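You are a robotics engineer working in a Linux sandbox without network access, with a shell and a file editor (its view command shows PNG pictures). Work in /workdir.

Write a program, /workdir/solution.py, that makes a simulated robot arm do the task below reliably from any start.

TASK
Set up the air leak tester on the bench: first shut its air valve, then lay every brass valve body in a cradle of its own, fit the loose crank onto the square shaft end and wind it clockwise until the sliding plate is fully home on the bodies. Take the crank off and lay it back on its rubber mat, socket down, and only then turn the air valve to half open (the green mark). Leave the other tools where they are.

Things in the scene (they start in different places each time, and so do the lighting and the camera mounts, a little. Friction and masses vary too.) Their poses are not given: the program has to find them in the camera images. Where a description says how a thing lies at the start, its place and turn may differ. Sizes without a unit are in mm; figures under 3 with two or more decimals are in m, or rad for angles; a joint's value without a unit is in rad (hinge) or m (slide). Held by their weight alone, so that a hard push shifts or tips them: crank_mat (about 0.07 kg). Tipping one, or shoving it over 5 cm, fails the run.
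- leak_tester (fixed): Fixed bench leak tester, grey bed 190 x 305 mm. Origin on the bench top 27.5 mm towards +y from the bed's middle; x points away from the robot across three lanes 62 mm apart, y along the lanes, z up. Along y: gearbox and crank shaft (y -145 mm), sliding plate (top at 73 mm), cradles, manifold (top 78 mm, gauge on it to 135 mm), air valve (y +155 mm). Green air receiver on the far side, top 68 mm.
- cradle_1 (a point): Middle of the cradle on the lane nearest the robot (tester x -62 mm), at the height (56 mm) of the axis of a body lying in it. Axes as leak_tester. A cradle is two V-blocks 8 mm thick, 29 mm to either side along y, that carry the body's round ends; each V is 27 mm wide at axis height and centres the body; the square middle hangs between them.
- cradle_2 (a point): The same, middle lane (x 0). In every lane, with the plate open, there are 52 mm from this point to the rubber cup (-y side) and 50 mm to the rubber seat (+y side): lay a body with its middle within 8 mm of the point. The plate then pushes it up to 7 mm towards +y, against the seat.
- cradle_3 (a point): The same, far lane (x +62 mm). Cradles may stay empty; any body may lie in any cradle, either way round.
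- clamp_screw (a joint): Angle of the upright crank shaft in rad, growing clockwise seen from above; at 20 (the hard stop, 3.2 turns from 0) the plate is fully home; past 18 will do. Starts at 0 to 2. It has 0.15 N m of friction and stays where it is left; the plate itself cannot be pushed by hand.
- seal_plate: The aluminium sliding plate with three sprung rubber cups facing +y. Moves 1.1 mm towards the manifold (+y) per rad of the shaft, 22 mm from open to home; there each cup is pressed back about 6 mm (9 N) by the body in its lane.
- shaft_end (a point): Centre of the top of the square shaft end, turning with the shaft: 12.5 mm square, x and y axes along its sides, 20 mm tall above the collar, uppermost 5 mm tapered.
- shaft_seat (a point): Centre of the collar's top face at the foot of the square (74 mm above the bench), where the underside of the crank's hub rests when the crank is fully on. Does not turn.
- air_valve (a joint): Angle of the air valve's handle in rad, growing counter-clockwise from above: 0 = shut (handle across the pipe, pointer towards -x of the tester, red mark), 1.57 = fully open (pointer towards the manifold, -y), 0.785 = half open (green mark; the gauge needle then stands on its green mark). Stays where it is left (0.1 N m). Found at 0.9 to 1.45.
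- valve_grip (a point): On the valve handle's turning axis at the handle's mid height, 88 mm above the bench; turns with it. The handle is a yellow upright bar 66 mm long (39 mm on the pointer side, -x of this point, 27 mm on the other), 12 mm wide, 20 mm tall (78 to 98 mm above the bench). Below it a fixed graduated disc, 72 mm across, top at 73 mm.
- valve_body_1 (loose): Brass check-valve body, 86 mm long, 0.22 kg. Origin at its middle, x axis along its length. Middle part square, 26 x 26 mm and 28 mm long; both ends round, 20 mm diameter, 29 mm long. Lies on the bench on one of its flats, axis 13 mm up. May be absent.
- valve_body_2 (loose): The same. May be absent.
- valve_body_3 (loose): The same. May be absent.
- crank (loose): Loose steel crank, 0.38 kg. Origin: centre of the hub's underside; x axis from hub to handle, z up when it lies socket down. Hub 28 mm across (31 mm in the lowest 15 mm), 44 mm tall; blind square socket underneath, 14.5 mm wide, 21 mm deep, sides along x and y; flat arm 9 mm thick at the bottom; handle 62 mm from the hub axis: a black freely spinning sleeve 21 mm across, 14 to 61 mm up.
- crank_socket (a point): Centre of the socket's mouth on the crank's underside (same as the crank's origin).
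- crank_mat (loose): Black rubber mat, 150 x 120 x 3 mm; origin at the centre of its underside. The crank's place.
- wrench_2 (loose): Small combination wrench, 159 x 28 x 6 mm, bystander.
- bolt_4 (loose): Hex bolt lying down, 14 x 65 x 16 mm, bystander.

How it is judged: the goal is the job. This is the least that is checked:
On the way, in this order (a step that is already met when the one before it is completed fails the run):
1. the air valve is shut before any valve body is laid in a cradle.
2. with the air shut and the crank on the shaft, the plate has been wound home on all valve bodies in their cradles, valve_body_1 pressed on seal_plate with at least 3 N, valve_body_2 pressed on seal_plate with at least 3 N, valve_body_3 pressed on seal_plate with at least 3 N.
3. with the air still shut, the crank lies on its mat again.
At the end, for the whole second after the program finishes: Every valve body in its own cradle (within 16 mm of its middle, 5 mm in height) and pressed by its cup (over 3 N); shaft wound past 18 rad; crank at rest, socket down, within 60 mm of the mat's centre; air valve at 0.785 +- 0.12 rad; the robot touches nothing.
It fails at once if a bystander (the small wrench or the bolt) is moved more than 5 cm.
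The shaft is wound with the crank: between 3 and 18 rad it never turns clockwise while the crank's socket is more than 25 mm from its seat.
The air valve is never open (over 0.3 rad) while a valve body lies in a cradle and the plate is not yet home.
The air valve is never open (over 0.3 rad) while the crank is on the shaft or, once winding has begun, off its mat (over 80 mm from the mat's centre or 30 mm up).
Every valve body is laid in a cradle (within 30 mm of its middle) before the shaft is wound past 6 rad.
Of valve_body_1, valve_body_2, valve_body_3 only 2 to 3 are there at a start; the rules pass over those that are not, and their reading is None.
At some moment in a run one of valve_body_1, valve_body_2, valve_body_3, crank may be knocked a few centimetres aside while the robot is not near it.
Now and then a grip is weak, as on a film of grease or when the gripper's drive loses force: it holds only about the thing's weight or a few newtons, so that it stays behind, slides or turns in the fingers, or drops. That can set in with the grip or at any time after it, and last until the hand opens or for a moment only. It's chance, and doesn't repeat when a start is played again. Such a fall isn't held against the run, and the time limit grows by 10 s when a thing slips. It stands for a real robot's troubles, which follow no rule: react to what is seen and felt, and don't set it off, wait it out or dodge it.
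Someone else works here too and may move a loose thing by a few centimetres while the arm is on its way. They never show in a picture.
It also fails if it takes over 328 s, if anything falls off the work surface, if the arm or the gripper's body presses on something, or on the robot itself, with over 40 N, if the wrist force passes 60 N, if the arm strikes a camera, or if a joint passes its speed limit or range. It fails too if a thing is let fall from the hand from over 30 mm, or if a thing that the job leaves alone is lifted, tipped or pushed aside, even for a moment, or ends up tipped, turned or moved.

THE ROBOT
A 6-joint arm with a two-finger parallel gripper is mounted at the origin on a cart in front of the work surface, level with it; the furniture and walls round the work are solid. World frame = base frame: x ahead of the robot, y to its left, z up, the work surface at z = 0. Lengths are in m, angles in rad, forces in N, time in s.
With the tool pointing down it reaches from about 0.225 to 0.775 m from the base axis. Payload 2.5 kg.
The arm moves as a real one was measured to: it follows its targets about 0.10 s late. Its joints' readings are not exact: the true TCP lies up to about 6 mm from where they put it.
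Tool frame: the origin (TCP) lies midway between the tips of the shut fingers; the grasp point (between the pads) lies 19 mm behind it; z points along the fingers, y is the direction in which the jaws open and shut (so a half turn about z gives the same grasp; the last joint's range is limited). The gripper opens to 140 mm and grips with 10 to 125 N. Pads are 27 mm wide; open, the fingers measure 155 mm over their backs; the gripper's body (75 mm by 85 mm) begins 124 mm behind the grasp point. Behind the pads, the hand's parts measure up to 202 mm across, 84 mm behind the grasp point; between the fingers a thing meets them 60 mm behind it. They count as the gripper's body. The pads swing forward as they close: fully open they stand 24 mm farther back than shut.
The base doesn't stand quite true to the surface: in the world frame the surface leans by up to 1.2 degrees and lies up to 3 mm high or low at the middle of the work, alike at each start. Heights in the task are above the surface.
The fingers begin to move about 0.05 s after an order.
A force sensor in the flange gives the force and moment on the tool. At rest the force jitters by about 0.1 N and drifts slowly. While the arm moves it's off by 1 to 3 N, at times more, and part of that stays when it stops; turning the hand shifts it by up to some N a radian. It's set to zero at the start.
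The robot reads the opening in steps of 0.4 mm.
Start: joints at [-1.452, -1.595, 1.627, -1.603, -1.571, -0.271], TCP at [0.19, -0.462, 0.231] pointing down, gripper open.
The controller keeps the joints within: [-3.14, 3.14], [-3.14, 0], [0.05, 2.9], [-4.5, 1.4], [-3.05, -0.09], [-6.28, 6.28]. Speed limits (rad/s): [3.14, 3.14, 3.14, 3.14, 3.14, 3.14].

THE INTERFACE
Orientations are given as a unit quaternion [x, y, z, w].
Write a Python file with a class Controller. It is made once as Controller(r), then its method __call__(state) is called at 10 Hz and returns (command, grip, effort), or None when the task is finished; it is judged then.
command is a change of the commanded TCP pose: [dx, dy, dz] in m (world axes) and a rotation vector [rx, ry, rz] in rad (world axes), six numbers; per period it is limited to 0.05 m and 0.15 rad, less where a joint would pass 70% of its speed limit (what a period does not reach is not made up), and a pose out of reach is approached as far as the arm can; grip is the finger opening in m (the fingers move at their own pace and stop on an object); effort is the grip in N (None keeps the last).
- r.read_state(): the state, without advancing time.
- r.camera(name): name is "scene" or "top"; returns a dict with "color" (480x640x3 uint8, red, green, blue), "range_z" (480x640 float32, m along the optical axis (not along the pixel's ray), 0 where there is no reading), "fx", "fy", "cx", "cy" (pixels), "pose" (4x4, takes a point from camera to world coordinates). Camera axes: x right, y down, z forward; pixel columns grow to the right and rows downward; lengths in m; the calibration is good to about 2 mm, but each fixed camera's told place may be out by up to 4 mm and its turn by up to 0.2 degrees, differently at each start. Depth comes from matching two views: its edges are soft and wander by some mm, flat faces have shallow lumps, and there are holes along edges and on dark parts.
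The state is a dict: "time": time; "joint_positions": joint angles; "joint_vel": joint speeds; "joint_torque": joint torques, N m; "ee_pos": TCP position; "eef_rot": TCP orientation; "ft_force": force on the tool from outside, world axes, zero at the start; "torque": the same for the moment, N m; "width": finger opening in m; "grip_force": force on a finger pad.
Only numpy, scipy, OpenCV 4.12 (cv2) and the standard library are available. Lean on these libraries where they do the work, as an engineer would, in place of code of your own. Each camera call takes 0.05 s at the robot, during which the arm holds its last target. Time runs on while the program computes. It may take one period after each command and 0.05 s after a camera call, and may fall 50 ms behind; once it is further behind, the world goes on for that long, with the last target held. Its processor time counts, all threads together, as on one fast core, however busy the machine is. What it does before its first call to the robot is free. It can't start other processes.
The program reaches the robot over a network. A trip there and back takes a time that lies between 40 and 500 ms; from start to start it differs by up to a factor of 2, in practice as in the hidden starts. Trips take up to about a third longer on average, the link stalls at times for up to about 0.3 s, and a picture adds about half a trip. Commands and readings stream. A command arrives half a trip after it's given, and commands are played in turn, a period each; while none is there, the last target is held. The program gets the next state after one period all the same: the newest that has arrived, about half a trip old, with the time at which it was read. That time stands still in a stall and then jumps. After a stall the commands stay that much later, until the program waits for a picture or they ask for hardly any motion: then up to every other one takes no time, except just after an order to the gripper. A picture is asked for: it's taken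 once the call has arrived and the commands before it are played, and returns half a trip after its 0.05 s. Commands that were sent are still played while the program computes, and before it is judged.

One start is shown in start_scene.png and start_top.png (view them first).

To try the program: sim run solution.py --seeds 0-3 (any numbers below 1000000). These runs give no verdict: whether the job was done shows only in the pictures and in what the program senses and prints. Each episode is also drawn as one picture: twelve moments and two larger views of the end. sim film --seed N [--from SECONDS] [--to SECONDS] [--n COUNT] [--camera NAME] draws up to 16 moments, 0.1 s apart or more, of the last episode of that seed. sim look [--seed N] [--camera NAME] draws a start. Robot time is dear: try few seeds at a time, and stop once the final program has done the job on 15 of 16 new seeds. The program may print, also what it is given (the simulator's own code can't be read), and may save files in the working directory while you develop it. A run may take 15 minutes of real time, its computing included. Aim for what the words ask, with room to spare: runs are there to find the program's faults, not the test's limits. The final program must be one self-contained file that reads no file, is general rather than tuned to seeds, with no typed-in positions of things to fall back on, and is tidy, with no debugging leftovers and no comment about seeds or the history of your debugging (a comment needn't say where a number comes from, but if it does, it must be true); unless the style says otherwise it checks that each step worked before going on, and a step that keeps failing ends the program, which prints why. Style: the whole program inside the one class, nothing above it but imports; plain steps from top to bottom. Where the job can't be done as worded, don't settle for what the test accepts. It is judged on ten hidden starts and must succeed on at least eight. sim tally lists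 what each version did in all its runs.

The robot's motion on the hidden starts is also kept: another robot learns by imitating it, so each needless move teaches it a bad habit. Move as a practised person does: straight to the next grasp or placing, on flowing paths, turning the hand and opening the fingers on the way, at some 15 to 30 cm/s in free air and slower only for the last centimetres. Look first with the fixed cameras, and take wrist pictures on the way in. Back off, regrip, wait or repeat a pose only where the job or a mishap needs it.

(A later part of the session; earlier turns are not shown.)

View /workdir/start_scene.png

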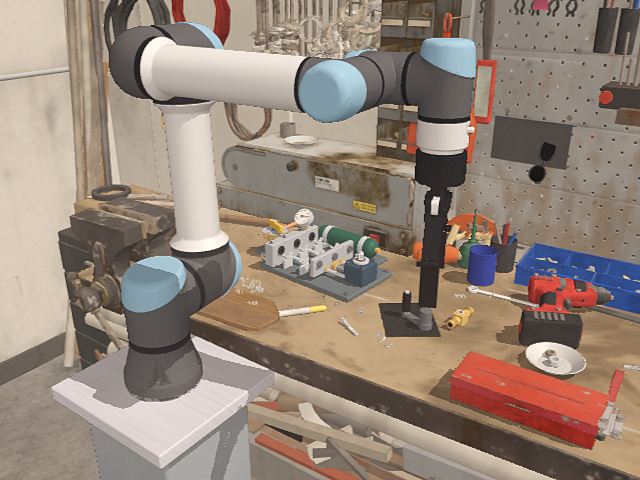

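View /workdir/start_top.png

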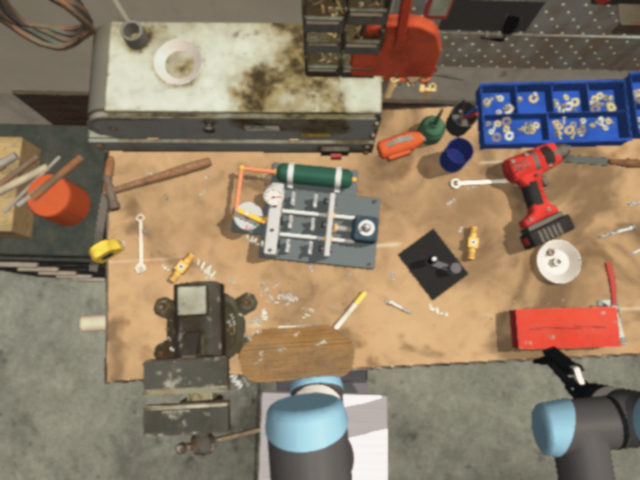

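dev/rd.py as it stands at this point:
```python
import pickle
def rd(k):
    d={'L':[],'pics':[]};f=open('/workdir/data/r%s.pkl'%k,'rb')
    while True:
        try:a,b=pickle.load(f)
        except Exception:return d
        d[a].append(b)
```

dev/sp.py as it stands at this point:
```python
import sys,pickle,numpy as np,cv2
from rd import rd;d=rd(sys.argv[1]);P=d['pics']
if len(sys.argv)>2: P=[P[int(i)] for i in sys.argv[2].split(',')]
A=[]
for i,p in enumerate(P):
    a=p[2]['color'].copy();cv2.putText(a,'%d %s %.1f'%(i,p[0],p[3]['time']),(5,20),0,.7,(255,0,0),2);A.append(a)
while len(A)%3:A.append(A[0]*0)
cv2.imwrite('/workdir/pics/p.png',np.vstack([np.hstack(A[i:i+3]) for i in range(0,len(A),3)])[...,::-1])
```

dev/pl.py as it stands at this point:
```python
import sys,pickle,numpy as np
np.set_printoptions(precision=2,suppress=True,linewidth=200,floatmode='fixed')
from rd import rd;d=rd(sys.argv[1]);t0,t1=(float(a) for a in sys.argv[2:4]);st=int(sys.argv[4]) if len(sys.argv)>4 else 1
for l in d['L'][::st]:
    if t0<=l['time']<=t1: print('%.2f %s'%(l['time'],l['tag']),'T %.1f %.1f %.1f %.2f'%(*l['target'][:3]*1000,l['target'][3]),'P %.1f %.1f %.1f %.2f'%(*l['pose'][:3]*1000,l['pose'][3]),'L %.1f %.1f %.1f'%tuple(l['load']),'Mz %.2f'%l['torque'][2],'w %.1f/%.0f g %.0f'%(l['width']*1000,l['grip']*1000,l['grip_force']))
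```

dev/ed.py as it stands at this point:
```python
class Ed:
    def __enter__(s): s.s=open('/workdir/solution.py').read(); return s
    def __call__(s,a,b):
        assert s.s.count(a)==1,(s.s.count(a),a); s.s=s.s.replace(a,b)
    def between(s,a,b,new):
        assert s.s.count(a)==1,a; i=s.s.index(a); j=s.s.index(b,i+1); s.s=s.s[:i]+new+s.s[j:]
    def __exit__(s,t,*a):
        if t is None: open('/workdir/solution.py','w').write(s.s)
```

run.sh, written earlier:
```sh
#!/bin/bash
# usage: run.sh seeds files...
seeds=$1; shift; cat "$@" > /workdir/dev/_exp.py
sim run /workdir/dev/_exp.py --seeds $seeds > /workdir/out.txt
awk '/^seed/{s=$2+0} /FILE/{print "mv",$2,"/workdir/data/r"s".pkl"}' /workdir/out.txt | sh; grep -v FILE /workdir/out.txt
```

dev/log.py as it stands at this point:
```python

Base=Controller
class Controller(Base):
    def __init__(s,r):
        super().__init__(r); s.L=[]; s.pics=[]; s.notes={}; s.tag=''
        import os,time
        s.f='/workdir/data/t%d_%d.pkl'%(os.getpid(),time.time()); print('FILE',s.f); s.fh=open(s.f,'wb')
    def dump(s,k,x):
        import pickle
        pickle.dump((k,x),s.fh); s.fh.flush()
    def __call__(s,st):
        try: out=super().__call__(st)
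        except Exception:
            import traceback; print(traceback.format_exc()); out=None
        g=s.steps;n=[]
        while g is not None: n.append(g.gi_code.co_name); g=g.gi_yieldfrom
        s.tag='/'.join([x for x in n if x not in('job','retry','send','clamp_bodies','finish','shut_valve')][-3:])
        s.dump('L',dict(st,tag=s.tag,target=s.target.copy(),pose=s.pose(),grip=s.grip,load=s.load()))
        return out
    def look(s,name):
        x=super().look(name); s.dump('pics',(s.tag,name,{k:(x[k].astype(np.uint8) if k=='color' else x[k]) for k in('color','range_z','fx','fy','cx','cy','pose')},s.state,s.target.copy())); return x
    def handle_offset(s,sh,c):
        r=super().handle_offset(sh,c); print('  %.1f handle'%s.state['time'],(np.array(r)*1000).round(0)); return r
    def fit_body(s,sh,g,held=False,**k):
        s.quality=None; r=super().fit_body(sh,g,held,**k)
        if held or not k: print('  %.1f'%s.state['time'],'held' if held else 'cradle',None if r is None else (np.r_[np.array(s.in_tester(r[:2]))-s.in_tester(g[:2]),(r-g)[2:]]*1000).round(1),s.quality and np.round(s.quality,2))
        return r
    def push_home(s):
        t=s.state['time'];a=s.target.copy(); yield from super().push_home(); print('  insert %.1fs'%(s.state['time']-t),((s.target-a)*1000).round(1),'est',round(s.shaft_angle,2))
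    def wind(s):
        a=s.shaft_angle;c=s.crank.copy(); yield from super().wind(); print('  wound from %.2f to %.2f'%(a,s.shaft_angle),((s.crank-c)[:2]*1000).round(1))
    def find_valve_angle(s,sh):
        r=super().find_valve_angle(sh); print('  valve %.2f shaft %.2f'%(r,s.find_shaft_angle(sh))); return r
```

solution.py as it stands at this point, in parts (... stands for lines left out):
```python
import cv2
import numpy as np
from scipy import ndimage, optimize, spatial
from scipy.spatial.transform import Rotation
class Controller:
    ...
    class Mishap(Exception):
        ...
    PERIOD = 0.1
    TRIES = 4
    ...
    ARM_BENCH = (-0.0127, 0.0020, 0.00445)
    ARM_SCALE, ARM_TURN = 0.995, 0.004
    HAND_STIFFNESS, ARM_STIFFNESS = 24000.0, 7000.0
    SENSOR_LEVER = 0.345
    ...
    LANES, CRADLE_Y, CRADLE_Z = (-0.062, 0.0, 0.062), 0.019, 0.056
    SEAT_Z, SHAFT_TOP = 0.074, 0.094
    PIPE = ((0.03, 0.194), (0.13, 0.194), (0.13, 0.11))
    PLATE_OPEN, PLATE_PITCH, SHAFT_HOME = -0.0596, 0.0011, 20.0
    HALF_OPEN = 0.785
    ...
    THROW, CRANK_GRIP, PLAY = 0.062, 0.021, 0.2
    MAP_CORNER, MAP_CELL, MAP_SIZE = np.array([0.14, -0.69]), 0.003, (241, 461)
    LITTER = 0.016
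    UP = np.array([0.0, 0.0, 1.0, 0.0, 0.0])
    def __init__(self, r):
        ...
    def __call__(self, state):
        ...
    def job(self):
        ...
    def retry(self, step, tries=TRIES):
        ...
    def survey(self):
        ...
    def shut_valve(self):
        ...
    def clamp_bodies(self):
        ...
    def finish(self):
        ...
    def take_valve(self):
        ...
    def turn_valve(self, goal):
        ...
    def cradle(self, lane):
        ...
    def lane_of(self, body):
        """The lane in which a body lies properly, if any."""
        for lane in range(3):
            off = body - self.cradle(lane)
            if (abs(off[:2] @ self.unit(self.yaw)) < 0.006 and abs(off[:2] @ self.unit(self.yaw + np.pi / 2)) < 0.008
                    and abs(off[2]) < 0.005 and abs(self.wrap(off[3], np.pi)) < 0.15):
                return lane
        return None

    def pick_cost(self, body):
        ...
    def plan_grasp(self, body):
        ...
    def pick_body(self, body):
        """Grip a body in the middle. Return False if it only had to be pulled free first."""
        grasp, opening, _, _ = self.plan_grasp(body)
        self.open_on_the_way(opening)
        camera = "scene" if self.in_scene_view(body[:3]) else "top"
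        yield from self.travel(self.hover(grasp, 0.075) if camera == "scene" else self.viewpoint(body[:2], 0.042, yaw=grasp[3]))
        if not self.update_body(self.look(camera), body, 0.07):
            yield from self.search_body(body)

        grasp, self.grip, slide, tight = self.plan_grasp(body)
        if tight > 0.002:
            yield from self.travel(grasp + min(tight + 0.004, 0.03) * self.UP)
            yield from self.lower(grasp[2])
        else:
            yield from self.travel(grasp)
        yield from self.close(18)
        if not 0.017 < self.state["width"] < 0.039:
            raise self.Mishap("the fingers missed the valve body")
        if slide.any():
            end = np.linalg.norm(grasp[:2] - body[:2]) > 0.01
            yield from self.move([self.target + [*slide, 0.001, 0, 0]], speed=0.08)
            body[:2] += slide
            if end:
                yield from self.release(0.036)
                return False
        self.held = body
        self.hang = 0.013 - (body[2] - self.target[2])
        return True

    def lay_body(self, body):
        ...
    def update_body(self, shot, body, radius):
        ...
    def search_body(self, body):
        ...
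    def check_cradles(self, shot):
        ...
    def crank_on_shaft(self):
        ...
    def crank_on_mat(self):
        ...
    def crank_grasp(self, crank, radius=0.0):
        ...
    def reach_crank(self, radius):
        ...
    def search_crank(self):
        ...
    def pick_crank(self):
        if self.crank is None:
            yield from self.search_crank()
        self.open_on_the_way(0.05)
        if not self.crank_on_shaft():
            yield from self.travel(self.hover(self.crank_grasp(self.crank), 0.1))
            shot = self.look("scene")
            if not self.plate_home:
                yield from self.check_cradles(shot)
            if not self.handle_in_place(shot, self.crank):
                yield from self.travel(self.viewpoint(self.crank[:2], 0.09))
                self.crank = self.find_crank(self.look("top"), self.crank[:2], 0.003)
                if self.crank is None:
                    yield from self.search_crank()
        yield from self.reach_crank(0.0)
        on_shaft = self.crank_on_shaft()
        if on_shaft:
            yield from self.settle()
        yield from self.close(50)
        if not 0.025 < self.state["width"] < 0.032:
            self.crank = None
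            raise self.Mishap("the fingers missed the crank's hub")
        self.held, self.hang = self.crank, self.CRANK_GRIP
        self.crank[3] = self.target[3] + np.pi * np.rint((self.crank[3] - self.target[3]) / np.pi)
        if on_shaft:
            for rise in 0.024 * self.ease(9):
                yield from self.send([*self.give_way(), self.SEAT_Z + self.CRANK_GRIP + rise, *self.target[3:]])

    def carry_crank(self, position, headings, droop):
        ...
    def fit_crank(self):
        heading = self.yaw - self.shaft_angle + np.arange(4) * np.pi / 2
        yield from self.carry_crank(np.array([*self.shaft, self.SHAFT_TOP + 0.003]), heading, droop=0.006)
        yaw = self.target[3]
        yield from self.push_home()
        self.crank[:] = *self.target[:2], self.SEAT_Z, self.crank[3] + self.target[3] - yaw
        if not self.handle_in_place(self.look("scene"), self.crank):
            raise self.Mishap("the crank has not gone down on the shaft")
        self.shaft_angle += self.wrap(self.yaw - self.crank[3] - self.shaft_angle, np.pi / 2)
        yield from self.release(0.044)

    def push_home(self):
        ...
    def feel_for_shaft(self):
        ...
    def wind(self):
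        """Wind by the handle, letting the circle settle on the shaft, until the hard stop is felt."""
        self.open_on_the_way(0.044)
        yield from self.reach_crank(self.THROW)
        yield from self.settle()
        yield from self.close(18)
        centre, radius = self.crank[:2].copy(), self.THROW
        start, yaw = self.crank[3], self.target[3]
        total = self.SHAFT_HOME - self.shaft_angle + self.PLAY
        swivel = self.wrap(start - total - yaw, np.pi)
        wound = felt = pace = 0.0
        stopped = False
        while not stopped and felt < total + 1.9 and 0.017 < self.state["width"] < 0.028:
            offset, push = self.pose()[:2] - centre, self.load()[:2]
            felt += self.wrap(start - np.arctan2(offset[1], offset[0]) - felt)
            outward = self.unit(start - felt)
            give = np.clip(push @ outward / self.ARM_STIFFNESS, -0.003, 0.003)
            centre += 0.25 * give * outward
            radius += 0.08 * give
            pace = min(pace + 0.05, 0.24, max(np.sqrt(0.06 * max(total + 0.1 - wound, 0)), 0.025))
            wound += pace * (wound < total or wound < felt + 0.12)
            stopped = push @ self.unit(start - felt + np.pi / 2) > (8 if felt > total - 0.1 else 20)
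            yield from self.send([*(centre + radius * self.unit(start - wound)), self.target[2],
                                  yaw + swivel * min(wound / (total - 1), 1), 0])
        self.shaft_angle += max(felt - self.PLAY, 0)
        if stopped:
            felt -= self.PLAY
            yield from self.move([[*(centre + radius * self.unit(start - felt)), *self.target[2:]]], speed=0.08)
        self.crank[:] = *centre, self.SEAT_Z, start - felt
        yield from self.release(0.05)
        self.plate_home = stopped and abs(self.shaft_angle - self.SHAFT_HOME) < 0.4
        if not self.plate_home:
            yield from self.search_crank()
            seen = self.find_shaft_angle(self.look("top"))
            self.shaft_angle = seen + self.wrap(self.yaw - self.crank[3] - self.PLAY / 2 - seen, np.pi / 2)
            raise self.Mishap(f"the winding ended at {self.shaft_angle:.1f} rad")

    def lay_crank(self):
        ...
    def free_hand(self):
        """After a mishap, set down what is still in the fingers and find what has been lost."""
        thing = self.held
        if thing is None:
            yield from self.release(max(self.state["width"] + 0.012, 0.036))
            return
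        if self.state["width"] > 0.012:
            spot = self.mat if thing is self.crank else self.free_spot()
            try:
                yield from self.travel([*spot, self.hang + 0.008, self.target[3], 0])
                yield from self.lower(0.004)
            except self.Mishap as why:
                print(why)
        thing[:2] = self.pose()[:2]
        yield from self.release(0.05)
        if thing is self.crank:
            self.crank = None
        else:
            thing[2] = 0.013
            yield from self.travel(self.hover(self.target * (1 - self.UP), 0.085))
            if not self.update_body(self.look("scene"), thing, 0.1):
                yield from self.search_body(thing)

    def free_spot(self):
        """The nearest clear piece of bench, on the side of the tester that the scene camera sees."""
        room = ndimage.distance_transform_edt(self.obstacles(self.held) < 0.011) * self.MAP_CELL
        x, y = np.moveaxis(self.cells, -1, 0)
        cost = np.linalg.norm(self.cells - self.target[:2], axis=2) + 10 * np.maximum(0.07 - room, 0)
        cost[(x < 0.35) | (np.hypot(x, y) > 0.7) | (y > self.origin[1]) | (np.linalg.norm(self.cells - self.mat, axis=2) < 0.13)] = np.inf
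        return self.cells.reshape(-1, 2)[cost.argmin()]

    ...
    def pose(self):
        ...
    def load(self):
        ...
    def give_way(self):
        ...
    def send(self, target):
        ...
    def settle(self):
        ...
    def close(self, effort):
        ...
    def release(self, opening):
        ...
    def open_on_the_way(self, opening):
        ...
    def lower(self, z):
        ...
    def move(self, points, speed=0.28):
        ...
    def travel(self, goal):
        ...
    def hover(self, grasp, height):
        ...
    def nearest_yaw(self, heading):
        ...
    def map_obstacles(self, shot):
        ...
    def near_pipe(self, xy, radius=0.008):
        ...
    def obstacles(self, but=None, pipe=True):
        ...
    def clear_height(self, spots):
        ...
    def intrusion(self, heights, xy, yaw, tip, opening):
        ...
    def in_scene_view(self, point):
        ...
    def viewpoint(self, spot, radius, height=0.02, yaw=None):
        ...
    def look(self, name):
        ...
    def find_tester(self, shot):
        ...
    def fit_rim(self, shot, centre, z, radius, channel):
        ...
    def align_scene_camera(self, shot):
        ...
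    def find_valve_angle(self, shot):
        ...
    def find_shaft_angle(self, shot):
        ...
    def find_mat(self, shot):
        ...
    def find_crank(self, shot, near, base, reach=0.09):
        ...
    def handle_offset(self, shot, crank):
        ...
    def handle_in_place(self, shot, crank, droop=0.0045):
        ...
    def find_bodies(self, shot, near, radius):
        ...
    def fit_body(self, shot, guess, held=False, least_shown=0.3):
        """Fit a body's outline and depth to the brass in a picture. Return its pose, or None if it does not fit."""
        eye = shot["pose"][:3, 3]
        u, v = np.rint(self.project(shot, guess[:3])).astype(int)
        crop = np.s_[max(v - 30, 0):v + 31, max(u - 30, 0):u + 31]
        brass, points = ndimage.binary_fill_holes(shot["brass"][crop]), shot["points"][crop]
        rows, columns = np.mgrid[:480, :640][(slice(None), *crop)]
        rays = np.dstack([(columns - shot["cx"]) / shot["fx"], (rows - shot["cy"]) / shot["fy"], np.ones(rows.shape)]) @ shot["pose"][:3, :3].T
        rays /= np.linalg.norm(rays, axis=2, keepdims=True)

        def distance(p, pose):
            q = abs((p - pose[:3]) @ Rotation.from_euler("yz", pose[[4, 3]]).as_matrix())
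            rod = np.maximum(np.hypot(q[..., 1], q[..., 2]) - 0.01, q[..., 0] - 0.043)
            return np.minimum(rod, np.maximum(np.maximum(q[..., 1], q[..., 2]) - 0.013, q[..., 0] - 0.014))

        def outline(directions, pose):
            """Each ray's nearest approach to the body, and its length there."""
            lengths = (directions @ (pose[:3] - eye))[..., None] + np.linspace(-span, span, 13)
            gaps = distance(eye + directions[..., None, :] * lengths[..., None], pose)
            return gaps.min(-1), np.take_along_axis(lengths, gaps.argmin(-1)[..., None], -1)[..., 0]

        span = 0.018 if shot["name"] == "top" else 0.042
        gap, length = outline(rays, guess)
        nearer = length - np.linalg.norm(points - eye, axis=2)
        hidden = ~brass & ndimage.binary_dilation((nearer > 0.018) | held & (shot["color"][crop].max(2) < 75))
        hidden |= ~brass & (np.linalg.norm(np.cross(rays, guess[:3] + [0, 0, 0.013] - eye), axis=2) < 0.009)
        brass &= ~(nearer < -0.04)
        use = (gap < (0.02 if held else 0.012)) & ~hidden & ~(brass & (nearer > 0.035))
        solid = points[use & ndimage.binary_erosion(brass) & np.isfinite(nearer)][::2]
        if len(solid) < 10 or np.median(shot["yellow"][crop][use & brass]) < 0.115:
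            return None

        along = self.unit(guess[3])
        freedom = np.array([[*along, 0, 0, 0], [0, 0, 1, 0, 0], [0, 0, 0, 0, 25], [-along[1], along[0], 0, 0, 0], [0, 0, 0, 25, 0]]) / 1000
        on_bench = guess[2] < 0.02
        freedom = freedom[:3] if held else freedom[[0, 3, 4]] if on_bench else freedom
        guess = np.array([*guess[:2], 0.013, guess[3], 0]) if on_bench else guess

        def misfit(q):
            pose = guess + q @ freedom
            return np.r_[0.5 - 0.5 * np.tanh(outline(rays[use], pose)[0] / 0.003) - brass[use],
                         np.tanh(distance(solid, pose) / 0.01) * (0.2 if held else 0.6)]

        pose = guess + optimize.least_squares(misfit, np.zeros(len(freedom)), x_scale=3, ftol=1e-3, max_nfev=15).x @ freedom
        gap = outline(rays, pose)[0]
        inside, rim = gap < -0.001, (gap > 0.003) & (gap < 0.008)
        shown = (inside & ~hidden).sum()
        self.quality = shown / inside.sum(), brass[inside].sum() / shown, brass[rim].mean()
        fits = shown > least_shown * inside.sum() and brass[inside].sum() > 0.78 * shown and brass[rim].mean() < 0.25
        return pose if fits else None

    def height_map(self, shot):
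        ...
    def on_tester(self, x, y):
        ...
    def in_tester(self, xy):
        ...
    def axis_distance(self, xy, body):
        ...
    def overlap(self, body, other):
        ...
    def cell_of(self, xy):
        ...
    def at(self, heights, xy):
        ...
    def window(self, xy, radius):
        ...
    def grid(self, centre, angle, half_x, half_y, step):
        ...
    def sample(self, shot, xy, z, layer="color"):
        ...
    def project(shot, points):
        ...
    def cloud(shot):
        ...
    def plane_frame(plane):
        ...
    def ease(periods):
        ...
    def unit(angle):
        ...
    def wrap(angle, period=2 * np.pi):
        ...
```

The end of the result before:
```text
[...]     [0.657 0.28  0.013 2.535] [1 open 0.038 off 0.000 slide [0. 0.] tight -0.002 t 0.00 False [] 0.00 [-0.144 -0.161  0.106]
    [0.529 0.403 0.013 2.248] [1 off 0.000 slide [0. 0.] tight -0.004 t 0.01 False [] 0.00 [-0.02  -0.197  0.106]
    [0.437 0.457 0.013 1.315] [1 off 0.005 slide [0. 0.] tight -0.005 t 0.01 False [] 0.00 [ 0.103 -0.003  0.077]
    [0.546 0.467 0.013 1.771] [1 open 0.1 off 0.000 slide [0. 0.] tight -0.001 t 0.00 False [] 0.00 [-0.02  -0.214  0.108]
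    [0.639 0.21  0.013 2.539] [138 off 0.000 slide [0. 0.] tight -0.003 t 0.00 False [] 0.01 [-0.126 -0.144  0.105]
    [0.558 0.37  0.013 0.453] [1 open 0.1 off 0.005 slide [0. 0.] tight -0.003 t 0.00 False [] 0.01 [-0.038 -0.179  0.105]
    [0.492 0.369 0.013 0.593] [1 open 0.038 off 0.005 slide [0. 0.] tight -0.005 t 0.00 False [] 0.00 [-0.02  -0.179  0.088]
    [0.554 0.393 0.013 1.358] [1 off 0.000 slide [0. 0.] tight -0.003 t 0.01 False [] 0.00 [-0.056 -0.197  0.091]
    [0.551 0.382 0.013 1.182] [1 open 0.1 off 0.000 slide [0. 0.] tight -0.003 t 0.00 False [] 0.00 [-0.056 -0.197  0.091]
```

```bash
cd /workdir; sed -i 's/^    def push_home(s):/    def survey(s):\n        super().survey(); s.dump("pics",("b","b",None,[b.copy() for b in s.bodies]+[s.crank.copy()],None))\n    def update_body(s,sh,b,r):\n        o=b.copy(); k=super().update_body(sh,b,r); print("  %.1f"%s.state["time"],sh["name"],"sees",k,b[:3].round(3),((b-o)[:3]*1000).round(0)); return k\n    def push_home(s):/' dev/log.py
sed -i "s/P=d\['pics'\]/P=[p for p in d['pics'] if p[0]!='b']/" dev/sp.py
cat > dev/mv.py <<'E'
import re,numpy as np
from rd import rd
for blk in open('/workdir/out.txt').read().split('\nseed ')[0:]:
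    m=re.match(r'(?:seed )?(\d+): ',blk)
    if not m: continue
    for w,t in re.findall(r"(\w+) was moved \d+ mm at ([\d.]+) s",blk):
        d=rd(m[1]);B=[p[3] for p in d['pics'] if p[0]=='b'][0];T=[l['time'] for l in d['L']];P=np.array([l['pose'][:3] for l in d['L']])
        p=np.array([np.interp(float(t),T,x) for x in P.T]);print(m[1],w,t,p.round(2),[(b[:2].round(2).tolist(),round(float(np.linalg.norm(p-b[:3])),3)) for b in B])
E
echo 'python3 /workdir/dev/mv.py' >> dev/run.sh
dev/run.sh 0-3 solution.py dev/log.py
```

```text
seed 0: ran (57.98 s, 3.69 s of it while the program computed)
  peaks (forces smoothed over 0.04 s; joint_speed as a share of its limit): {'wrist_N': 19.8, 'joint_speed': 0.39}; upsets: ['valve_body_1 knocked at 47.8 s']
  printed:
      valve 1.10 shaft 0.73
      9.7 top sees True [0.447 0.441 0.013] [-0. -0.  0.]
      14.8 held [ 0.  -2.4  0.9  0.  -7.9] [0.62 0.98 0.  ]
      18.0 scene sees True [ 0.644 -0.253  0.013] [0. 0. 0.]
      22.4 held [ 0.  -0.1  0.   0.   9.8] [0.61 0.99 0.  ]
      26.2 cradle [  1.7   2.8   1.  -22.5 -18. ] [0.94 0.96 0.04]
      26.2 cradle [  2.8   4.7  -1.3  53.1 -12.5] [0.87 0.98 0.17]
      26.2 handle [  2.   1. 500.]
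    28.2 s: the fingers missed the crank's hub
    31.1 s: the crank cannot be found standing on its socket
    34.3 s: the crank cannot be found standing on its socket
    37.5 s: the crank cannot be found standing on its socket
    40.5 s: the crank cannot be found standing on its socket
    43.5 s: the crank cannot be found standing on its socket
    46.6 s: the crank cannot be found standing on its socket
    49.6 s: the crank cannot be found standing on its socket
    52.7 s: the crank cannot be found standing on its socket
    56.0 s: the crank cannot be found standing on its socket
    Stopped: clamp_bodies failed 10 times, the last time because the crank cannot be found standing on its socket
seed 1: stopped at 84.40 s: the program stopped with an error, or used up its computing time (84.4 s, 1.99 s of it while the program computed)
  peaks (forces smoothed over 0.04 s; joint_speed as a share of its limit): {'wrist_N': 27.43, 'joint_speed': 0.35}; upsets: ['valve_body_3 knocked at 40.0 s']
  printed:
    Traceback (most recent call last):
      File "/workdir/dev/_exp.py", line 1031, in __call__
        s.dump('L',dict(st,tag=s.tag,target=s.target.copy(),pose=s.pose(),grip=s.grip,load=s.load()))
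        ~~~~~~^^^^^^^^^^^^^^^^^^^^^^^^^^^^^^^^^^^^^^^^^^^^^^^^^^^^^^^^^^^^^^^^^^^^^^^^^^^^^^^^^^^^^^^
      File "/workdir/dev/_exp.py", line 1023, in dump
        pickle.dump((k,x),s.fh); s.fh.flush()
                                 ~~~~~~~~~~^^
    OSError: [Errno 27] File too large
      valve 1.13 shaft 0.91
      10.1 scene sees True [ 0.618 -0.225  0.013] [0. 0. 0.]
      13.9 held [ 0.   0.1 -0.3  0.   2. ] [0.62 0.99 0.  ]
      15.8 top sees True [0.62  0.278 0.013] [0. 0. 0.]
      20.5 top sees True [0.641 0.333 0.013] [-1. -1.  0.]
      25.1 held [ 0.  -1.2 -2.5  0.  -7.9] [0.67 0.98 0.  ]
      27.3 top sees True [0.481 0.365 0.013] [-0.  0.  0.]
      33.9 held [  0.    0.   -0.9   0.  -40.2] [0.61 0.94 0.  ]
      37.1 cradle [ 1.   1.1 -0.2 -5.2 -3.4] [0.94 0.97 0.09]
      37.1 cradle [ -0.8   0.6   0.5 -28.  -38.2] [0.92 0.96 0.2 ]
      37.1 cradle [ -0.9   1.    0.9 -21.1 -46.9] [0.92 0.97 0.24]
      37.1 handle [  0.  -2. 643.]
    38.6 s: the fingers missed the crank's hub
      41.3 cradle [ 2.1 10.7 -1.1 16.2 -0.3] [0.97 0.93 0.05]
      42.9 top sees True [0.475 0.089 0.052] [-1.  9. -4.]
    42.9 s: a valve body is out of its cradle
      44.3 top sees True [0.475 0.089 0.052] [ 0. -1.  0.]
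      47.0 held [ 0.  -4.   1.8  0.  10.4] [0.65 0.98 0.05]
      50.1 cradle [ 3.7  5.8 -1.6  8.8 11. ] [0.95 0.95 0.07]
      50.1 cradle [ -1.1   0.4   0.6  18.7 -29.4] [0.92 0.96 0.22]
      50.1 cradle None [0.92 0.98 0.31]
      52.0 top sees True [0.537 0.091 0.053] [ 0.  1. -3.]
      52.0 handle [  0.   0. 814.]
    54.3 s: the fingers missed the crank's hub
      56.9 cradle [ 3.4  5.3 -1.6  5.9  7.2] [0.95 0.95 0.06]
      56.9 cradle [  0.1   1.    0.2  -7.8 -36. ] [0.92 0.97 0.2 ]
      56.9 cradle None [0.92 0.96 0.31]
      58.7 top sees True [0.537 0.091 0.054] [-0. -0.  1.]
      58.7 handle [ 0.00e+00 -1.00e+00  1.05e+03]
    61.0 s: the fingers missed the crank's hub
      63.6 cradle [ 2.   4.3 -0.7 -3.5  2.5] [0.95 0.94 0.07]
      63.6 cradle [ -1.2   0.1   0.5  14.6 -29.2] [0.91 0.97 0.22]
      63.6 cradle None [0.92 0.97 0.3 ]
      65.5 top sees True [0.537 0.091 0.054] [ 0. -0. -0.]
      65.5 handle [  0.  -1. 989.]
    67.8 s: the fingers missed the crank's hub
      70.4 cradle [ 0.9  4.2 -0.5 -4.   0.9] [0.95 0.94 0.06]
      70.4 cradle [ -0.7   0.7   0.2  31.2 -15.7] [0.91 0.97 0.21]
      70.4 cradle None [0.94 0.96 0.33]
      72.2 top sees True [0.537 0.091 0.053] [ 0.  0. -1.]
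      72.2 handle [  0.  -1. 982.]
    74.7 s: the fingers missed the crank's hub
      77.4 cradle [ 2.2  4.7 -0.9 -3.1 -0. ] [0.95 0.96 0.07]
      77.4 cradle [ -0.3   0.9   0.4  -6.9 -30.2] [0.92 0.97 0.19]
      77.4 cradle None [0.92 0.98 0.31]
      79.2 top sees True [0.537 0.091 0.055] [-0.  0.  2.]
      79.2 handle [  0.  -1. 963.]
    81.5 s: the fingers missed the crank's hub
    Traceback (most recent call last):
      File "/workdir/dev/_exp.py", line 1025, in __call__
        try: out=super().__call__(st)
                 ~~~~~~~~~~~~~~~~^^^^
      File "/workdir/dev/_exp.py", line 54, in __call__
        return next(self.steps, None)
      File "/workdir/dev/_exp.py", line 64, in job
        yield from self.retry(self.clamp_bodies, tries=10)
      File "/workdir/dev/_exp.py", line 71, in retry
        return (yield from step())
                ^^^^^^^^^^^^^^^^^
      File "/workdir/dev/_exp.py", line 112, in clamp_bodies
        yield from self.pick_crank()
      File "/workdir/dev/_exp.py", line 342, in pick_crank
        shot = self.look("scene")
      File "/workdir/dev/_exp.py", line 1034, in look
        x=super().look(name); s.dump('pics',(s.tag,name,{k:(x[k].astype(np.uint8) if k=='color' else x[k]) for k in('color','range_z','fx','fy','cx','cy','pose')},s.state,s.target.copy())); return x
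                              ~~~~~~^^^^^^^^^^^^^^^^^^^^^^^^^^^^^^^^^^^^^^^^^^^^^^^^^^^^^^^^^^^^^^^^^^^^^^^^^^^^^^^^^^^^^^^^^^^^^^^^^^^^^^^^^^^^^^^^^^^^^^^^^^^^^^^^^^^^^^^^^^^^^^^^^^^^^^^^
      File "/workdir/dev/_exp.py", line 1023, in dump
        pickle.dump((k,x),s.fh); s.fh.flush()
        ~~~~~~~~~~~^^^^^^^^^^^^
    OSError: [Errno 27] File too large
    
    Exception ignored in: <_io.BufferedWriter name='/workdir/data/t1953_1799225121.pkl'>
    OSError: [Errno 27] File too large
seed 2: ran (63.18 s, 3.52 s of it while the program computed)
  peaks (forces smoothed over 0.04 s; joint_speed as a share of its limit): {'wrist_N': 23.09, 'joint_speed': 0.34}; upsets: ['valve_body_1 was moved 19 mm at 23.7 s', 'crank knocked at 53.2 s']
  printed:
      valve 1.30 shaft 1.36
      9.6 scene sees True [0.536 0.25  0.013] [0. 0. 0.]
      13.3 held [ 0.  -2.4  1.3  0.  21.4] [0.62 0.99 0.  ]
      16.6 scene sees True [0.573 0.373 0.013] [0. 0. 0.]
      21.1 held [-0.  -1.2  0.3  0.  23.4] [0.64 0.99 0.  ]
      24.6 scene sees True [ 0.562 -0.425  0.013] [15. -9.  0.]
      29.2 held [ 0.   1.1 -1.4  0.   2.9] [0.62 0.99 0.  ]
      32.6 cradle [ 2.4  4.  -1.3 26.4 21.7] [0.91 0.98 0.  ]
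      32.6 cradle [-0.1  0.5  0.1  3.5  0.5] [0.87 0.97 0.1 ]
      32.6 cradle [ 3.   5.5 -2.3 13.6 18.6] [0.88 0.98 0.08]
      32.6 handle [  0.   0. 885.]
    34.3 s: the fingers missed the crank's hub
    37.1 s: the crank cannot be found standing on its socket
    40.2 s: the crank cannot be found standing on its socket
    43.2 s: the crank cannot be found standing on its socket
    46.5 s: the crank cannot be found standing on its socket
    49.5 s: the crank cannot be found standing on its socket
    52.5 s: the crank cannot be found standing on its socket
    55.9 s: the crank cannot be found standing on its socket
    58.5 s: the crank cannot be found standing on its socket
    61.2 s: the crank cannot be found standing on its socket
    Stopped: clamp_bodies failed 10 times, the last time because the crank cannot be found standing on its socket
seed 3: ran (65.16 s, 0.68 s of it while the program computed)
  peaks (forces smoothed over 0.04 s; joint_speed as a share of its limit): {'wrist_N': 21.24, 'joint_speed': 0.31}; upsets: ['valve_body_1 was moved 25 mm at 3.5 s']
  printed:
      valve 1.12 shaft 0.27
      9.8 scene sees True [0.594 0.398 0.013] [-14.  19.   0.]
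      13.9 held [ 0.   0.2 -0.7  0.   3. ] [0.61 1.   0.  ]
      17.3 scene sees True [ 0.57  -0.354  0.013] [0. 0. 0.]
      21.6 held [-0.  -1.6  0.2  0.  -1.5] [0.61 0.99 0.  ]
      25.1 cradle [ -0.8   3.1  -0.7  19.6 -14.4] [0.9  0.96 0.17]
      25.1 cradle [  2.2   3.2  -1.3 -28.8 -10.6] [0.92 0.97 0.03]
      25.1 handle [  0.   0. 555.]
    26.7 s: the fingers missed the crank's hub
      29.1 cradle [ 0.8  2.7 -1.  49.3 20.2] [0.91 0.95 0.18]
      29.1 cradle [  1.1   2.1  -0.7 -27.9 -12.9] [0.93 0.96 0.02]
      29.1 handle [  0.   1. 629.]
    30.7 s: the fingers missed the crank's hub
      33.2 cradle [ 1.5  3.8 -1.3 20.9 -4.7] [0.9  0.96 0.18]
      33.2 cradle [  1.3   2.   -0.6 -27.5 -10.9] [0.93 0.97 0.04]
      33.2 handle [  0.   1. 585.]
    34.9 s: the fingers missed the crank's hub
      37.2 cradle [ 1.4  3.1 -1.5 57.6 20.5] [0.9  0.95 0.18]
      37.2 cradle [  1.8   2.7  -1.1 -30.1 -12.9] [0.93 0.96 0.02]
      37.2 handle [  0.   1. 636.]
    38.9 s: the fingers missed the crank's hub
      41.3 cradle [ 1.   2.5 -1.  94.8 40.9] [0.89 0.97 0.17]
      41.3 cradle [  2.5   3.3  -1.5 -28.3 -11.8] [0.93 0.96 0.05]
      41.3 handle [  0.   1. 601.]
    43.0 s: the fingers missed the crank's hub
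      45.4 cradle [ 0.7  2.4 -1.  83.6 37.9] [0.89 0.97 0.17]
      45.4 cradle [  1.    2.3  -0.8 -23.5  -0. ] [0.93 0.96 0.03]
      45.4 handle [  0.  -1. 544.]
    47.1 s: the fingers missed the crank's hub
      49.5 cradle [ 0.6  3.2 -1.1 22.7  1.8] [0.91 0.96 0.17]
      49.5 cradle [  1.9   2.6  -1.2 -32.6 -11.8] [0.93 0.97 0.03]
      49.5 handle [  1.  -2. 542.]
    51.1 s: the fingers missed the crank's hub
      53.6 cradle [ 0.9  2.9 -1.1 45.1 20.7] [0.9  0.96 0.18]
      53.6 cradle [  2.    2.8  -1.2 -35.1 -13.1] [0.93 0.96 0.03]
      53.6 handle [  1.  -2. 558.]
    55.2 s: the fingers missed the crank's hub
      57.7 cradle [ 2.4  4.7 -2.  38.2  4.4] [0.9  0.96 0.17]
      57.7 cradle [  2.2   3.2  -1.4 -29.9  -6.5] [0.93 0.96 0.02]
      57.7 handle [  1.  -2. 557.]
    59.3 s: the fingers missed the crank's hub
      61.8 cradle [-0.   1.8 -0.7 77.1 33.7] [0.88 0.97 0.17]
      61.8 cradle [  0.8   1.8  -0.4 -32.5 -10.1] [0.92 0.96 0.02]
      61.8 handle [  1.  -2. 544.]
    63.5 s: the fingers missed the crank's hub
    Stopped: clamp_bodies failed 10 times, the last time because the fingers missed the crank's hub
seed 0 drawn, picture: /workdir/pics/film_35_0.png
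seed 1 drawn, picture: /workdir/pics/film_35_1.png
seed 2 drawn, picture: /workdir/pics/film_35_2.png
seed 3 drawn, picture: /workdir/pics/film_35_3.png
4 run
2 valve_body_1 23.7 [ 0.55 -0.25  0.11] [([0.54, 0.25], 0.508), ([0.55, -0.42], 0.192), ([0.57, 0.37], 0.629), ([0.45, -0.34], 0.171)]
3 valve_body_1 3.5 [0.5  0.12 0.14] [([0.57, -0.35], 0.498), ([0.61, 0.38], 0.307), ([0.4, -0.38], 0.524)]
```

```bash
cd /workdir; python3 dev/sp.py 2 9,10,11; python3 dev/pl.py 0 27.8 28.6; python3 dev/pl.py 1 15 21 3
```

View /workdir/pics/p.png

```text
27.82 pick_crank/close T 575.7 -414.7 24.0 -0.59 P 575.6 -414.6 30.8 -0.59 L -0.7 0.1 2.0 Mz 0.03 w 49.9/0 g 0
27.94 pick_crank/close T 575.7 -414.7 24.0 -0.59 P 575.6 -414.6 25.4 -0.59 L -0.7 0.1 1.7 Mz 0.02 w 49.9/0 g 0
28.03 pick_crank/close T 575.7 -414.7 24.0 -0.59 P 575.6 -414.6 24.1 -0.59 L -0.7 0.1 2.5 Mz 0.03 w 29.9/0 g 0
28.13 pick_crank/close T 575.7 -414.7 24.0 -0.59 P 575.9 -414.7 24.3 -0.59 L -0.7 1.2 5.3 Mz 0.03 w 24.9/0 g 50
28.23 free_hand/release T 575.7 -414.7 24.0 -0.59 P 575.9 -414.7 24.3 -0.59 L -0.7 1.2 5.1 Mz 0.02 w 24.9/37 g 50
28.33 free_hand/release T 575.7 -414.7 24.0 -0.59 P 575.9 -414.7 24.3 -0.59 L -0.7 1.1 5.0 Mz 0.02 w 24.9/37 g 50
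28.42 search_crank/travel/move T 573.0 -415.9 27.1 -0.59 P 575.9 -414.7 24.3 -0.59 L -0.7 1.2 5.4 Mz 0.03 w 24.9/37 g 50
28.42 search_crank/travel/move T 565.8 -419.3 34.5 -0.59 P 575.9 -414.7 24.3 -0.59 L -0.7 1.2 5.4 Mz 0.03 w 24.9/37 g 50
28.42 search_crank/travel/move T 552.7 -425.3 44.6 -0.59 P 575.9 -414.7 24.3 -0.59 L -0.7 1.2 5.4 Mz 0.03 w 24.9/37 g 50
15.04 pick_body/travel/move T 477.0 81.7 83.1 -1.40 P 475.3 80.1 53.9 -1.41 L 0.1 -0.1 2.4 Mz -0.01 w 42.0/42 g 0
15.33 pick_body/travel/move T 500.0 105.9 103.7 -1.26 P 479.4 84.1 85.6 -1.38 L -0.1 -0.3 1.9 Mz -0.02 w 42.0/38 g 0
15.63 pick_body/travel/move T 511.7 118.2 104.5 -1.18 P 500.9 106.7 103.7 -1.25 L 0.1 -0.1 2.4 Mz -0.01 w 38.2/38 g 0
16.34 pick_body/travel/move T 517.4 128.5 118.4 -1.18 P 513.2 119.7 104.6 -1.18 L 0.1 -0.1 2.7 Mz 0.00 w 38.2/38 g 0
16.64 pick_body/travel/move T 542.9 182.5 154.8 -1.17 P 519.5 132.9 123.7 -1.18 L -0.0 -0.3 2.2 Mz 0.00 w 38.2/38 g 0
16.93 pick_body/travel/move T 575.7 251.6 130.0 -1.17 P 546.9 189.3 154.5 -1.17 L 0.1 -0.2 4.3 Mz 0.00 w 38.2/38 g 0
17.24 pick_body/travel/move T 602.2 307.6 75.5 -1.17 P 578.6 256.9 125.4 -1.17 L 0.1 -0.2 2.0 Mz 0.00 w 38.2/38 g 0
17.54 pick_body/travel/move T 604.8 313.0 27.1 -1.17 P 602.5 307.9 69.7 -1.17 L 0.2 0.2 3.2 Mz -0.02 w 38.2/38 g 0
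17.84 pick_body/travel/move T 604.8 313.1 8.0 -1.17 P 604.7 313.0 24.8 -1.17 L 0.1 -0.1 2.9 Mz 0.01 w 38.2/38 g 0
18.13 pick_body/close T 604.8 313.1 8.0 -1.17 P 604.7 313.0 8.3 -1.17 L 0.1 -0.1 2.8 Mz -0.00 w 26.1/0 g 0
18.43 pick_body/move T 609.2 324.0 8.2 -1.17 P 604.9 313.0 8.2 -1.17 L -0.5 -0.5 4.8 Mz -0.02 w 18.1/0 g 20
18.73 pick_body/move T 618.0 345.9 8.6 -1.17 P 609.8 325.4 8.3 -1.17 L -0.0 -0.4 2.4 Mz -0.02 w 18.1/0 g 20
19.04 pick_body/move T 626.0 366.0 9.0 -1.17 P 618.7 347.8 8.5 -1.17 L -0.0 -0.2 1.3 Mz -0.01 w 18.1/0 g 20
19.34 pick_body/release T 627.1 368.7 9.0 -1.17 P 626.1 366.5 8.7 -1.17 L 0.0 0.0 0.9 Mz -0.01 w 18.1/36 g 20
19.64 pick_body/travel/move T 622.4 367.8 42.1 -1.17 P 626.9 368.7 10.5 -1.17 L 0.1 -0.1 2.3 Mz 0.00 w 35.9/36 g 0
19.93 pick_body/travel/move T 559.8 356.0 74.0 -1.17 P 617.0 366.7 44.6 -1.17 L 0.7 -0.0 2.3 Mz -0.00 w 48.0/100 g 0
20.23 pick_body/travel/move T 527.3 349.8 86.6 -1.17 P 557.8 355.7 75.2 -1.17 L -0.1 -0.1 2.7 Mz 0.01 w 100.2/100 g 0
20.54 pick_body/travel/move T 523.0 347.5 89.5 -1.17 P 525.9 349.6 87.2 -1.17 L -0.0 -0.1 3.2 Mz 0.02 w 100.2/100 g 0
```

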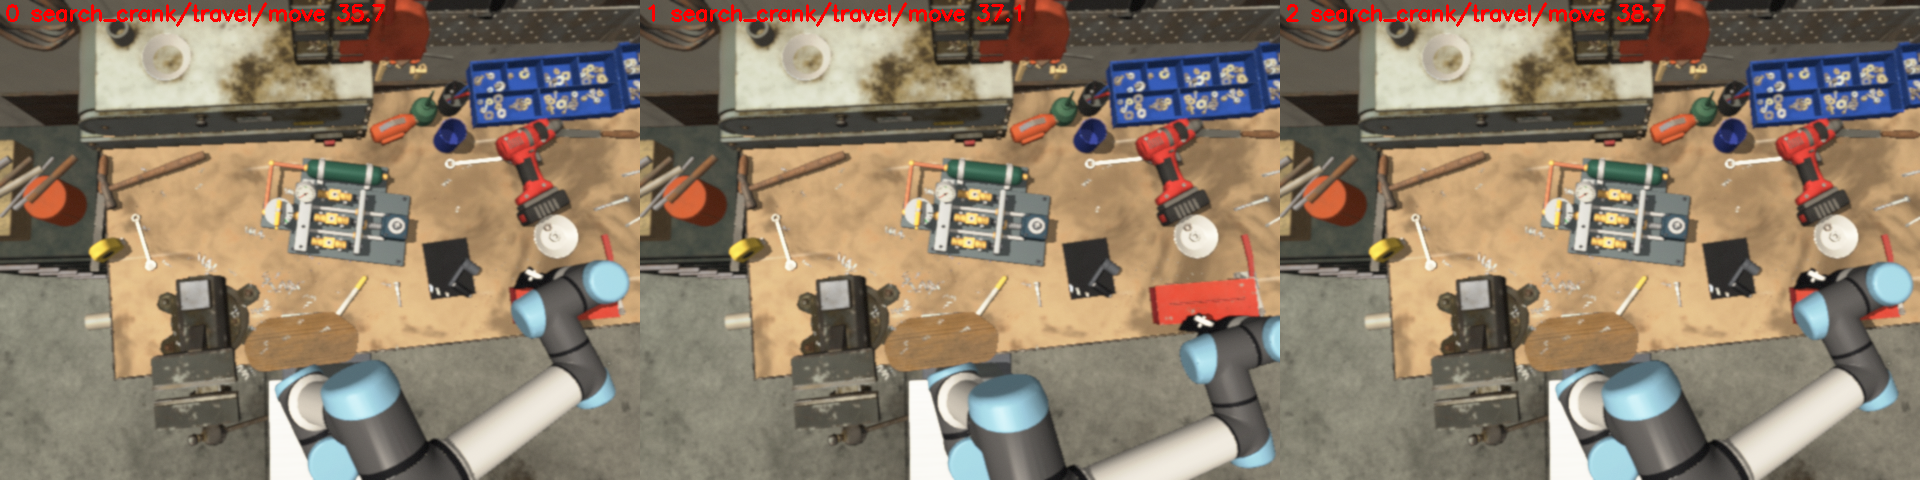

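```bash
cd /workdir/dev; cp ../data/r2.pkl ../data/rtip2.pkl; cp ../data/r0.pkl ../data/rtip0.pkl; python3 - <<'E'
from ed import *
with Ed() as e:
    e('if not 0.025 < self.state["width"] < 0.032:','if not 0.022 < self.state["width"] < 0.032:')
    e('if not 0.017 < self.state["width"] < 0.039:','if not 0.016 < self.state["width"] < 0.039:')
    e('0.017 < self.state["width"] < 0.028','0.015 < self.state["width"] < 0.028')
    e("self.unit(self.yaw + np.pi / 2)) < 0.008\n                    and abs(off[2]) < 0.005 and abs(self.wrap(off[3], np.pi)) < 0.15","self.unit(self.yaw + np.pi / 2)) < 0.014\n                    and abs(off[2]) < 0.0055 and abs(self.wrap(off[3], np.pi)) < 0.15")
    e("abs(off[:2] @ self.unit(self.yaw)) < 0.006","abs(off[:2] @ self.unit(self.yaw)) < 0.007")
    e("brass[rim].mean() < 0.25","brass[rim].mean() < 0.45")
    e.between("        thing = self.held\n","    def free_spot",'''        thing = self.held
        if thing is not None and self.state["width"] > 0.012:
            spot = self.mat if thing is self.crank else self.free_spot()
            try:
                yield from self.travel([*spot, self.hang + 0.008, self.target[3], 0])
                yield from self.lower(0.004)
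            except self.Mishap as why:
                print(why)
        spot = self.pose()[:2]
        if self.state["width"] < 0.05:
            yield from self.release(max(self.state["width"] + 0.014, 0.036))
        self.held = None
        yield from self.move([[*self.target[:2], max(self.target[2], 0.095, min(self.target[2] + 0.07, 0.165)), *self.target[3:]]])
        if thing is self.crank:
            self.crank = None
        elif thing is not None:
            thing[:3] = *spot, 0.013
            if not self.update_body(self.look("scene"), thing, 0.1):
                yield from self.search_body(thing)

''')
    e('''        if not self.handle_in_place(self.look("scene"), self.crank):
            raise self.Mishap("the crank has not gone down on the shaft")
        self.shaft_angle += self.wrap(self.yaw - self.crank[3] - self.shaft_angle, np.pi / 2)
        yield from self.release(0.044)
''','''        shot = self.look("scene")
        if not self.handle_in_place(shot, self.crank, droop=0.006):
            raise self.Mishap("the crank has not gone down on the shaft")
        self.shaft_angle += self.wrap(self.yaw - self.crank[3] - self.shaft_angle, np.pi / 2)
        yield from self.release(0.044)
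        yield from self.check_cradles(shot)
''')
E
sed -i "s/x=super().look(name); s.dump('pics'/x=super().look(name); s.np=getattr(s,'np',0)+1\n        if s.np<26: s.dump('pics'/; s/,s.state,s.target.copy())); return x/,s.state,s.target.copy()))\n        return x/" log.py
cd ..; dev/run.sh 0-3 solution.py dev/log.py
```

```text
seed 0: ran (61.23 s, 0.34 s of it while the program computed)
  peaks (forces smoothed over 0.04 s; joint_speed as a share of its limit): {'wrist_N': 19.71, 'joint_speed': 0.39}; upsets: ['valve_body_1 knocked at 48.6 s']
  printed:
      valve 1.10 shaft 0.73
      9.4 top sees True [0.447 0.441 0.013] [-0. -0.  0.]
      14.6 held [-0.  -1.6  1.   0.  -6.6] [0.62 0.96 0.  ]
      17.9 scene sees True [ 0.644 -0.253  0.013] [0. 0. 0.]
      22.1 held [ 0.  -0.5  0.4  0.  21.3] [0.6  0.98 0.  ]
      26.1 cradle [  1.8   2.    1.1 -23.  -14.6] [0.93 0.96 0.02]
      26.1 cradle [  3.2   5.2  -1.6  51.4 -11. ] [0.87 0.98 0.17]
      26.1 handle [  2.   1. 501.]
      30.8 handle [ -1.  -2. 594.]
      insert 3.0s [  0.    0.  -21.8   0.    0. ] est 0.73
      33.7 handle [ -1.   0. 630.]
      34.2 cradle [  1.6   1.7   1.3 -17.6 -16.7] [0.93 0.96 0.04]
      34.2 cradle [ 4.5  6.1 -2.1 55.9 -2.9] [0.87 0.98 0.17]
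      wound from 0.73 to 20.12 [0.4 0.2]
      50.6 handle [  2.  -3. 644.]
      valve 0.78 shaft 19.45
    Done: bodies clamped, crank on its mat, air half open.
seed 1: ran (141.77 s, 1.11 s of it while the program computed)
  peaks (forces smoothed over 0.04 s; joint_speed as a share of its limit): {'wrist_N': 31.9, 'joint_speed': 0.35}; upsets: ['valve_body_3 knocked at 40.0 s']
  printed:
      valve 1.13 shaft 0.91
      10.2 scene sees True [ 0.618 -0.225  0.013] [0. 0. 0.]
      13.9 held [ 0.  -0.1 -0.4  0.  -9.8] [0.62 0.98 0.  ]
      15.9 top sees True [0.62  0.278 0.013] [0. 0. 0.]
      22.4 top sees True [0.641 0.332 0.013] [-1. -1.  0.]
      27.2 held [ 0.  -0.2  1.2  0.  -6. ] [0.63 0.99 0.  ]
      29.5 top sees True [0.481 0.365 0.013] [-0. -0.  0.]
      36.0 held [ 0.   0.7 -0.2  0.  -2.1] [0.62 0.99 0.  ]
      39.1 cradle [ 1.6  1.6 -0.3 -0.6 -9.9] [0.94 0.96 0.06]
      39.1 cradle [ -1.4   0.4   0.6 -22.7 -36.5] [0.9  0.98 0.22]
      39.1 cradle [ -0.7   1.6   0.7 -17.6 -28.8] [0.94 0.95 0.28]
      39.1 handle [  0.  -2. 649.]
      42.6 handle [  1.  -1. 714.]
    67.8 s: the socket jams on the shaft
      74.0 cradle [ 2.3 10.8 -1.2 14.5 -2.2] [0.97 0.93 0.07]
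      74.0 cradle [ -0.6   0.3   0.4   4.  -21.5] [0.9  0.98 0.21]
      74.0 cradle [ -0.7   0.8   1.4 -22.  -56.3] [0.92 0.97 0.28]
      74.0 handle [  0.  -2. 939.]
      77.5 handle [  2.  -2. 627.]
      insert 2.8s [  0.   -0.2 -21.8   0.    0. ] est 0.91
      80.3 handle [  1.  -2. 622.]
      80.7 cradle [ 0.6 10.1 -0.6 15.7  2.6] [0.97 0.94 0.06]
      80.7 cradle [ -0.9   0.7   0.4   8.2 -14.8] [0.92 0.98 0.23]
      80.7 cradle [ -0.5   0.8   1.  -19.2 -54.2] [0.92 0.98 0.28]
      wound from 0.91 to 20.12 [ 1.  -1.1]
      96.4 handle [  4. -23. 590.]
    96.4 s: the crank has slipped in the fingers
      102.2 handle [  0.  -3. 670.]
      104.4 handle [  1.  -3. 635.]
      valve 1.35 shaft 20.00
    112.7 s: the air valve stands at 1.35 rad
      valve 1.37 shaft 20.00
    119.2 s: the air valve stands at 1.37 rad
      valve 1.37 shaft 20.00
    125.9 s: the air valve stands at 1.37 rad
      valve 1.37 shaft 19.91
    132.4 s: the air valve stands at 1.37 rad
      valve 1.37 shaft 19.91
    139.2 s: the air valve stands at 1.37 rad
    Stopped: finish failed 6 times, the last time because the air valve stands at 1.37 rad
seed 2: ran (70.04 s, 0.35 s of it while the program computed)
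  peaks (forces smoothed over 0.04 s; joint_speed as a share of its limit): {'wrist_N': 25.92, 'joint_speed': 0.35}; upsets: ['valve_body_1 was moved 19 mm at 23.7 s', 'crank knocked at 55.3 s']
  printed:
      valve 1.30 shaft 1.36
      9.6 scene sees True [0.536 0.25  0.013] [0. 0. 0.]
      13.4 held [-0.  -2.4  1.2  0.  19.7] [0.63 0.99 0.  ]
      16.7 scene sees True [0.573 0.373 0.013] [0. 0. 0.]
      21.2 held [-0.  -1.2  0.4  0.  26.8] [0.64 0.99 0.  ]
      24.6 scene sees True [ 0.561 -0.426  0.013] [15. -9.  0.]
      29.2 held [ 0.   1.4 -1.1  0.   2.2] [0.62 0.99 0.  ]
      32.5 cradle [ 3.   5.4 -1.6 22.8 15.1] [0.93 0.96 0.  ]
      32.5 cradle [ 0.5  0.6 -0.1 -2.9 -6.1] [0.87 0.98 0.1 ]
      32.5 cradle [ 4.2  6.7 -2.9 23.2 28. ] [0.89 0.96 0.07]
      32.5 handle [  0.   0. 882.]
      36.1 handle [  0.  -1. 993.]
      insert 3.0s [ -0.4   0.1 -21.8   0.    0. ] est 1.36
      39.1 handle [  1.   0. 942.]
      39.5 cradle [ 2.2  4.4 -1.3 31.8 25.6] [0.93 0.96 0.  ]
      39.5 cradle [ 1.   1.8 -0.4 14.3 11.2] [0.87 0.98 0.1 ]
      39.5 cradle [ 4.4  7.  -3.1 32.8 38.7] [0.88 0.98 0.07]
      wound from 1.36 to 20.13 [0.9 0. ]
    53.4 s: the thing in the fingers was lost
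      60.9 handle [ -1.  -2. 944.]
      valve 0.79 shaft 19.91
    Done: bodies clamped, crank on its mat, air half open.
seed 3: stopped at 110.46 s: the force at the wrist passed 60 N (110.46 s, 0.47 s of it while the program computed)
  peaks (forces smoothed over 0.04 s; joint_speed as a share of its limit): {'wrist_N': 68.13, 'joint_speed': 0.37}; upsets: ['valve_body_1 was moved 25 mm at 3.6 s']
  printed:
      valve 1.12 shaft 0.27
      9.9 scene sees True [0.594 0.397 0.013] [-14.  18.   0.]
      14.1 held [ 0.  -0.3 -0.5  0.  -8.9] [0.62 0.98 0.  ]
      17.5 scene sees True [ 0.57  -0.354  0.013] [0. 0. 0.]
    20.1 s: the thing in the fingers was lost
      21.1 scene sees True [ 0.561 -0.227  0.013] [-7. -3.  0.]
      22.4 scene sees True [ 0.561 -0.227  0.013] [0. 0. 0.]
      26.4 held [-0.  -1.8 -0.2  0.  21. ] [0.63 0.99 0.  ]
      29.8 cradle [ 0.5  2.8 -0.8 29.7 -9.8] [0.9  0.98 0.18]
      29.8 cradle [  0.2   2.    0.1 -27.4 -18.8] [0.92 0.98 0.03]
      29.8 handle [  0.   0. 548.]
      34.3 handle [ -1.  -1. 925.]
    59.5 s: the socket jams on the shaft
      66.4 cradle [ 1.9  3.7 -1.5 38.8  1.8] [0.89 0.98 0.18]
      66.4 cradle [  0.8   2.4  -0.1 -24.1 -14.7] [0.94 0.97 0.02]
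      66.4 handle [   0.    0. 1072.]
      70.4 handle [ -1.  -1. 911.]
    95.7 s: the socket jams on the shaft
      102.5 cradle [-0.4  2.3 -0.4 39.4  3.2] [0.89 0.98 0.18]
      102.5 cradle [  0.6   1.9  -0.  -24.1 -12.7] [0.94 0.97 0.03]
      102.5 handle [   0.    0. 1147.]
      106.4 handle [  1.   0. 919.]
      insert 3.1s [  0.    0.  -21.8   0.    0. ] est 0.27
      109.5 handle [  1.  -2. 800.]
      110.0 cradle [ 1.1  3.5 -1.4 29.5 -0.4] [0.9  0.97 0.18]
      110.0 cradle [  1.1   2.2  -0.3 -30.2 -15.6] [0.93 0.97 0.02]
seed 0 drawn, picture: /workdir/pics/film_39_0.png
seed 1 drawn, picture: /workdir/pics/film_39_1.png
seed 2 drawn, picture: /workdir/pics/film_39_2.png
seed 3 drawn, picture: /workdir/pics/film_39_3.png
4 run
2 valve_body_1 23.7 [ 0.55 -0.25  0.11] [([0.54, 0.25], 0.51), ([0.55, -0.42], 0.19), ([0.57, 0.37], 0.631), ([0.45, -0.34], 0.17)]
3 valve_body_1 3.6 [0.5  0.12 0.14] [([0.57, -0.35], 0.495), ([0.61, 0.38], 0.311), ([0.4, -0.38], 0.52)]
```

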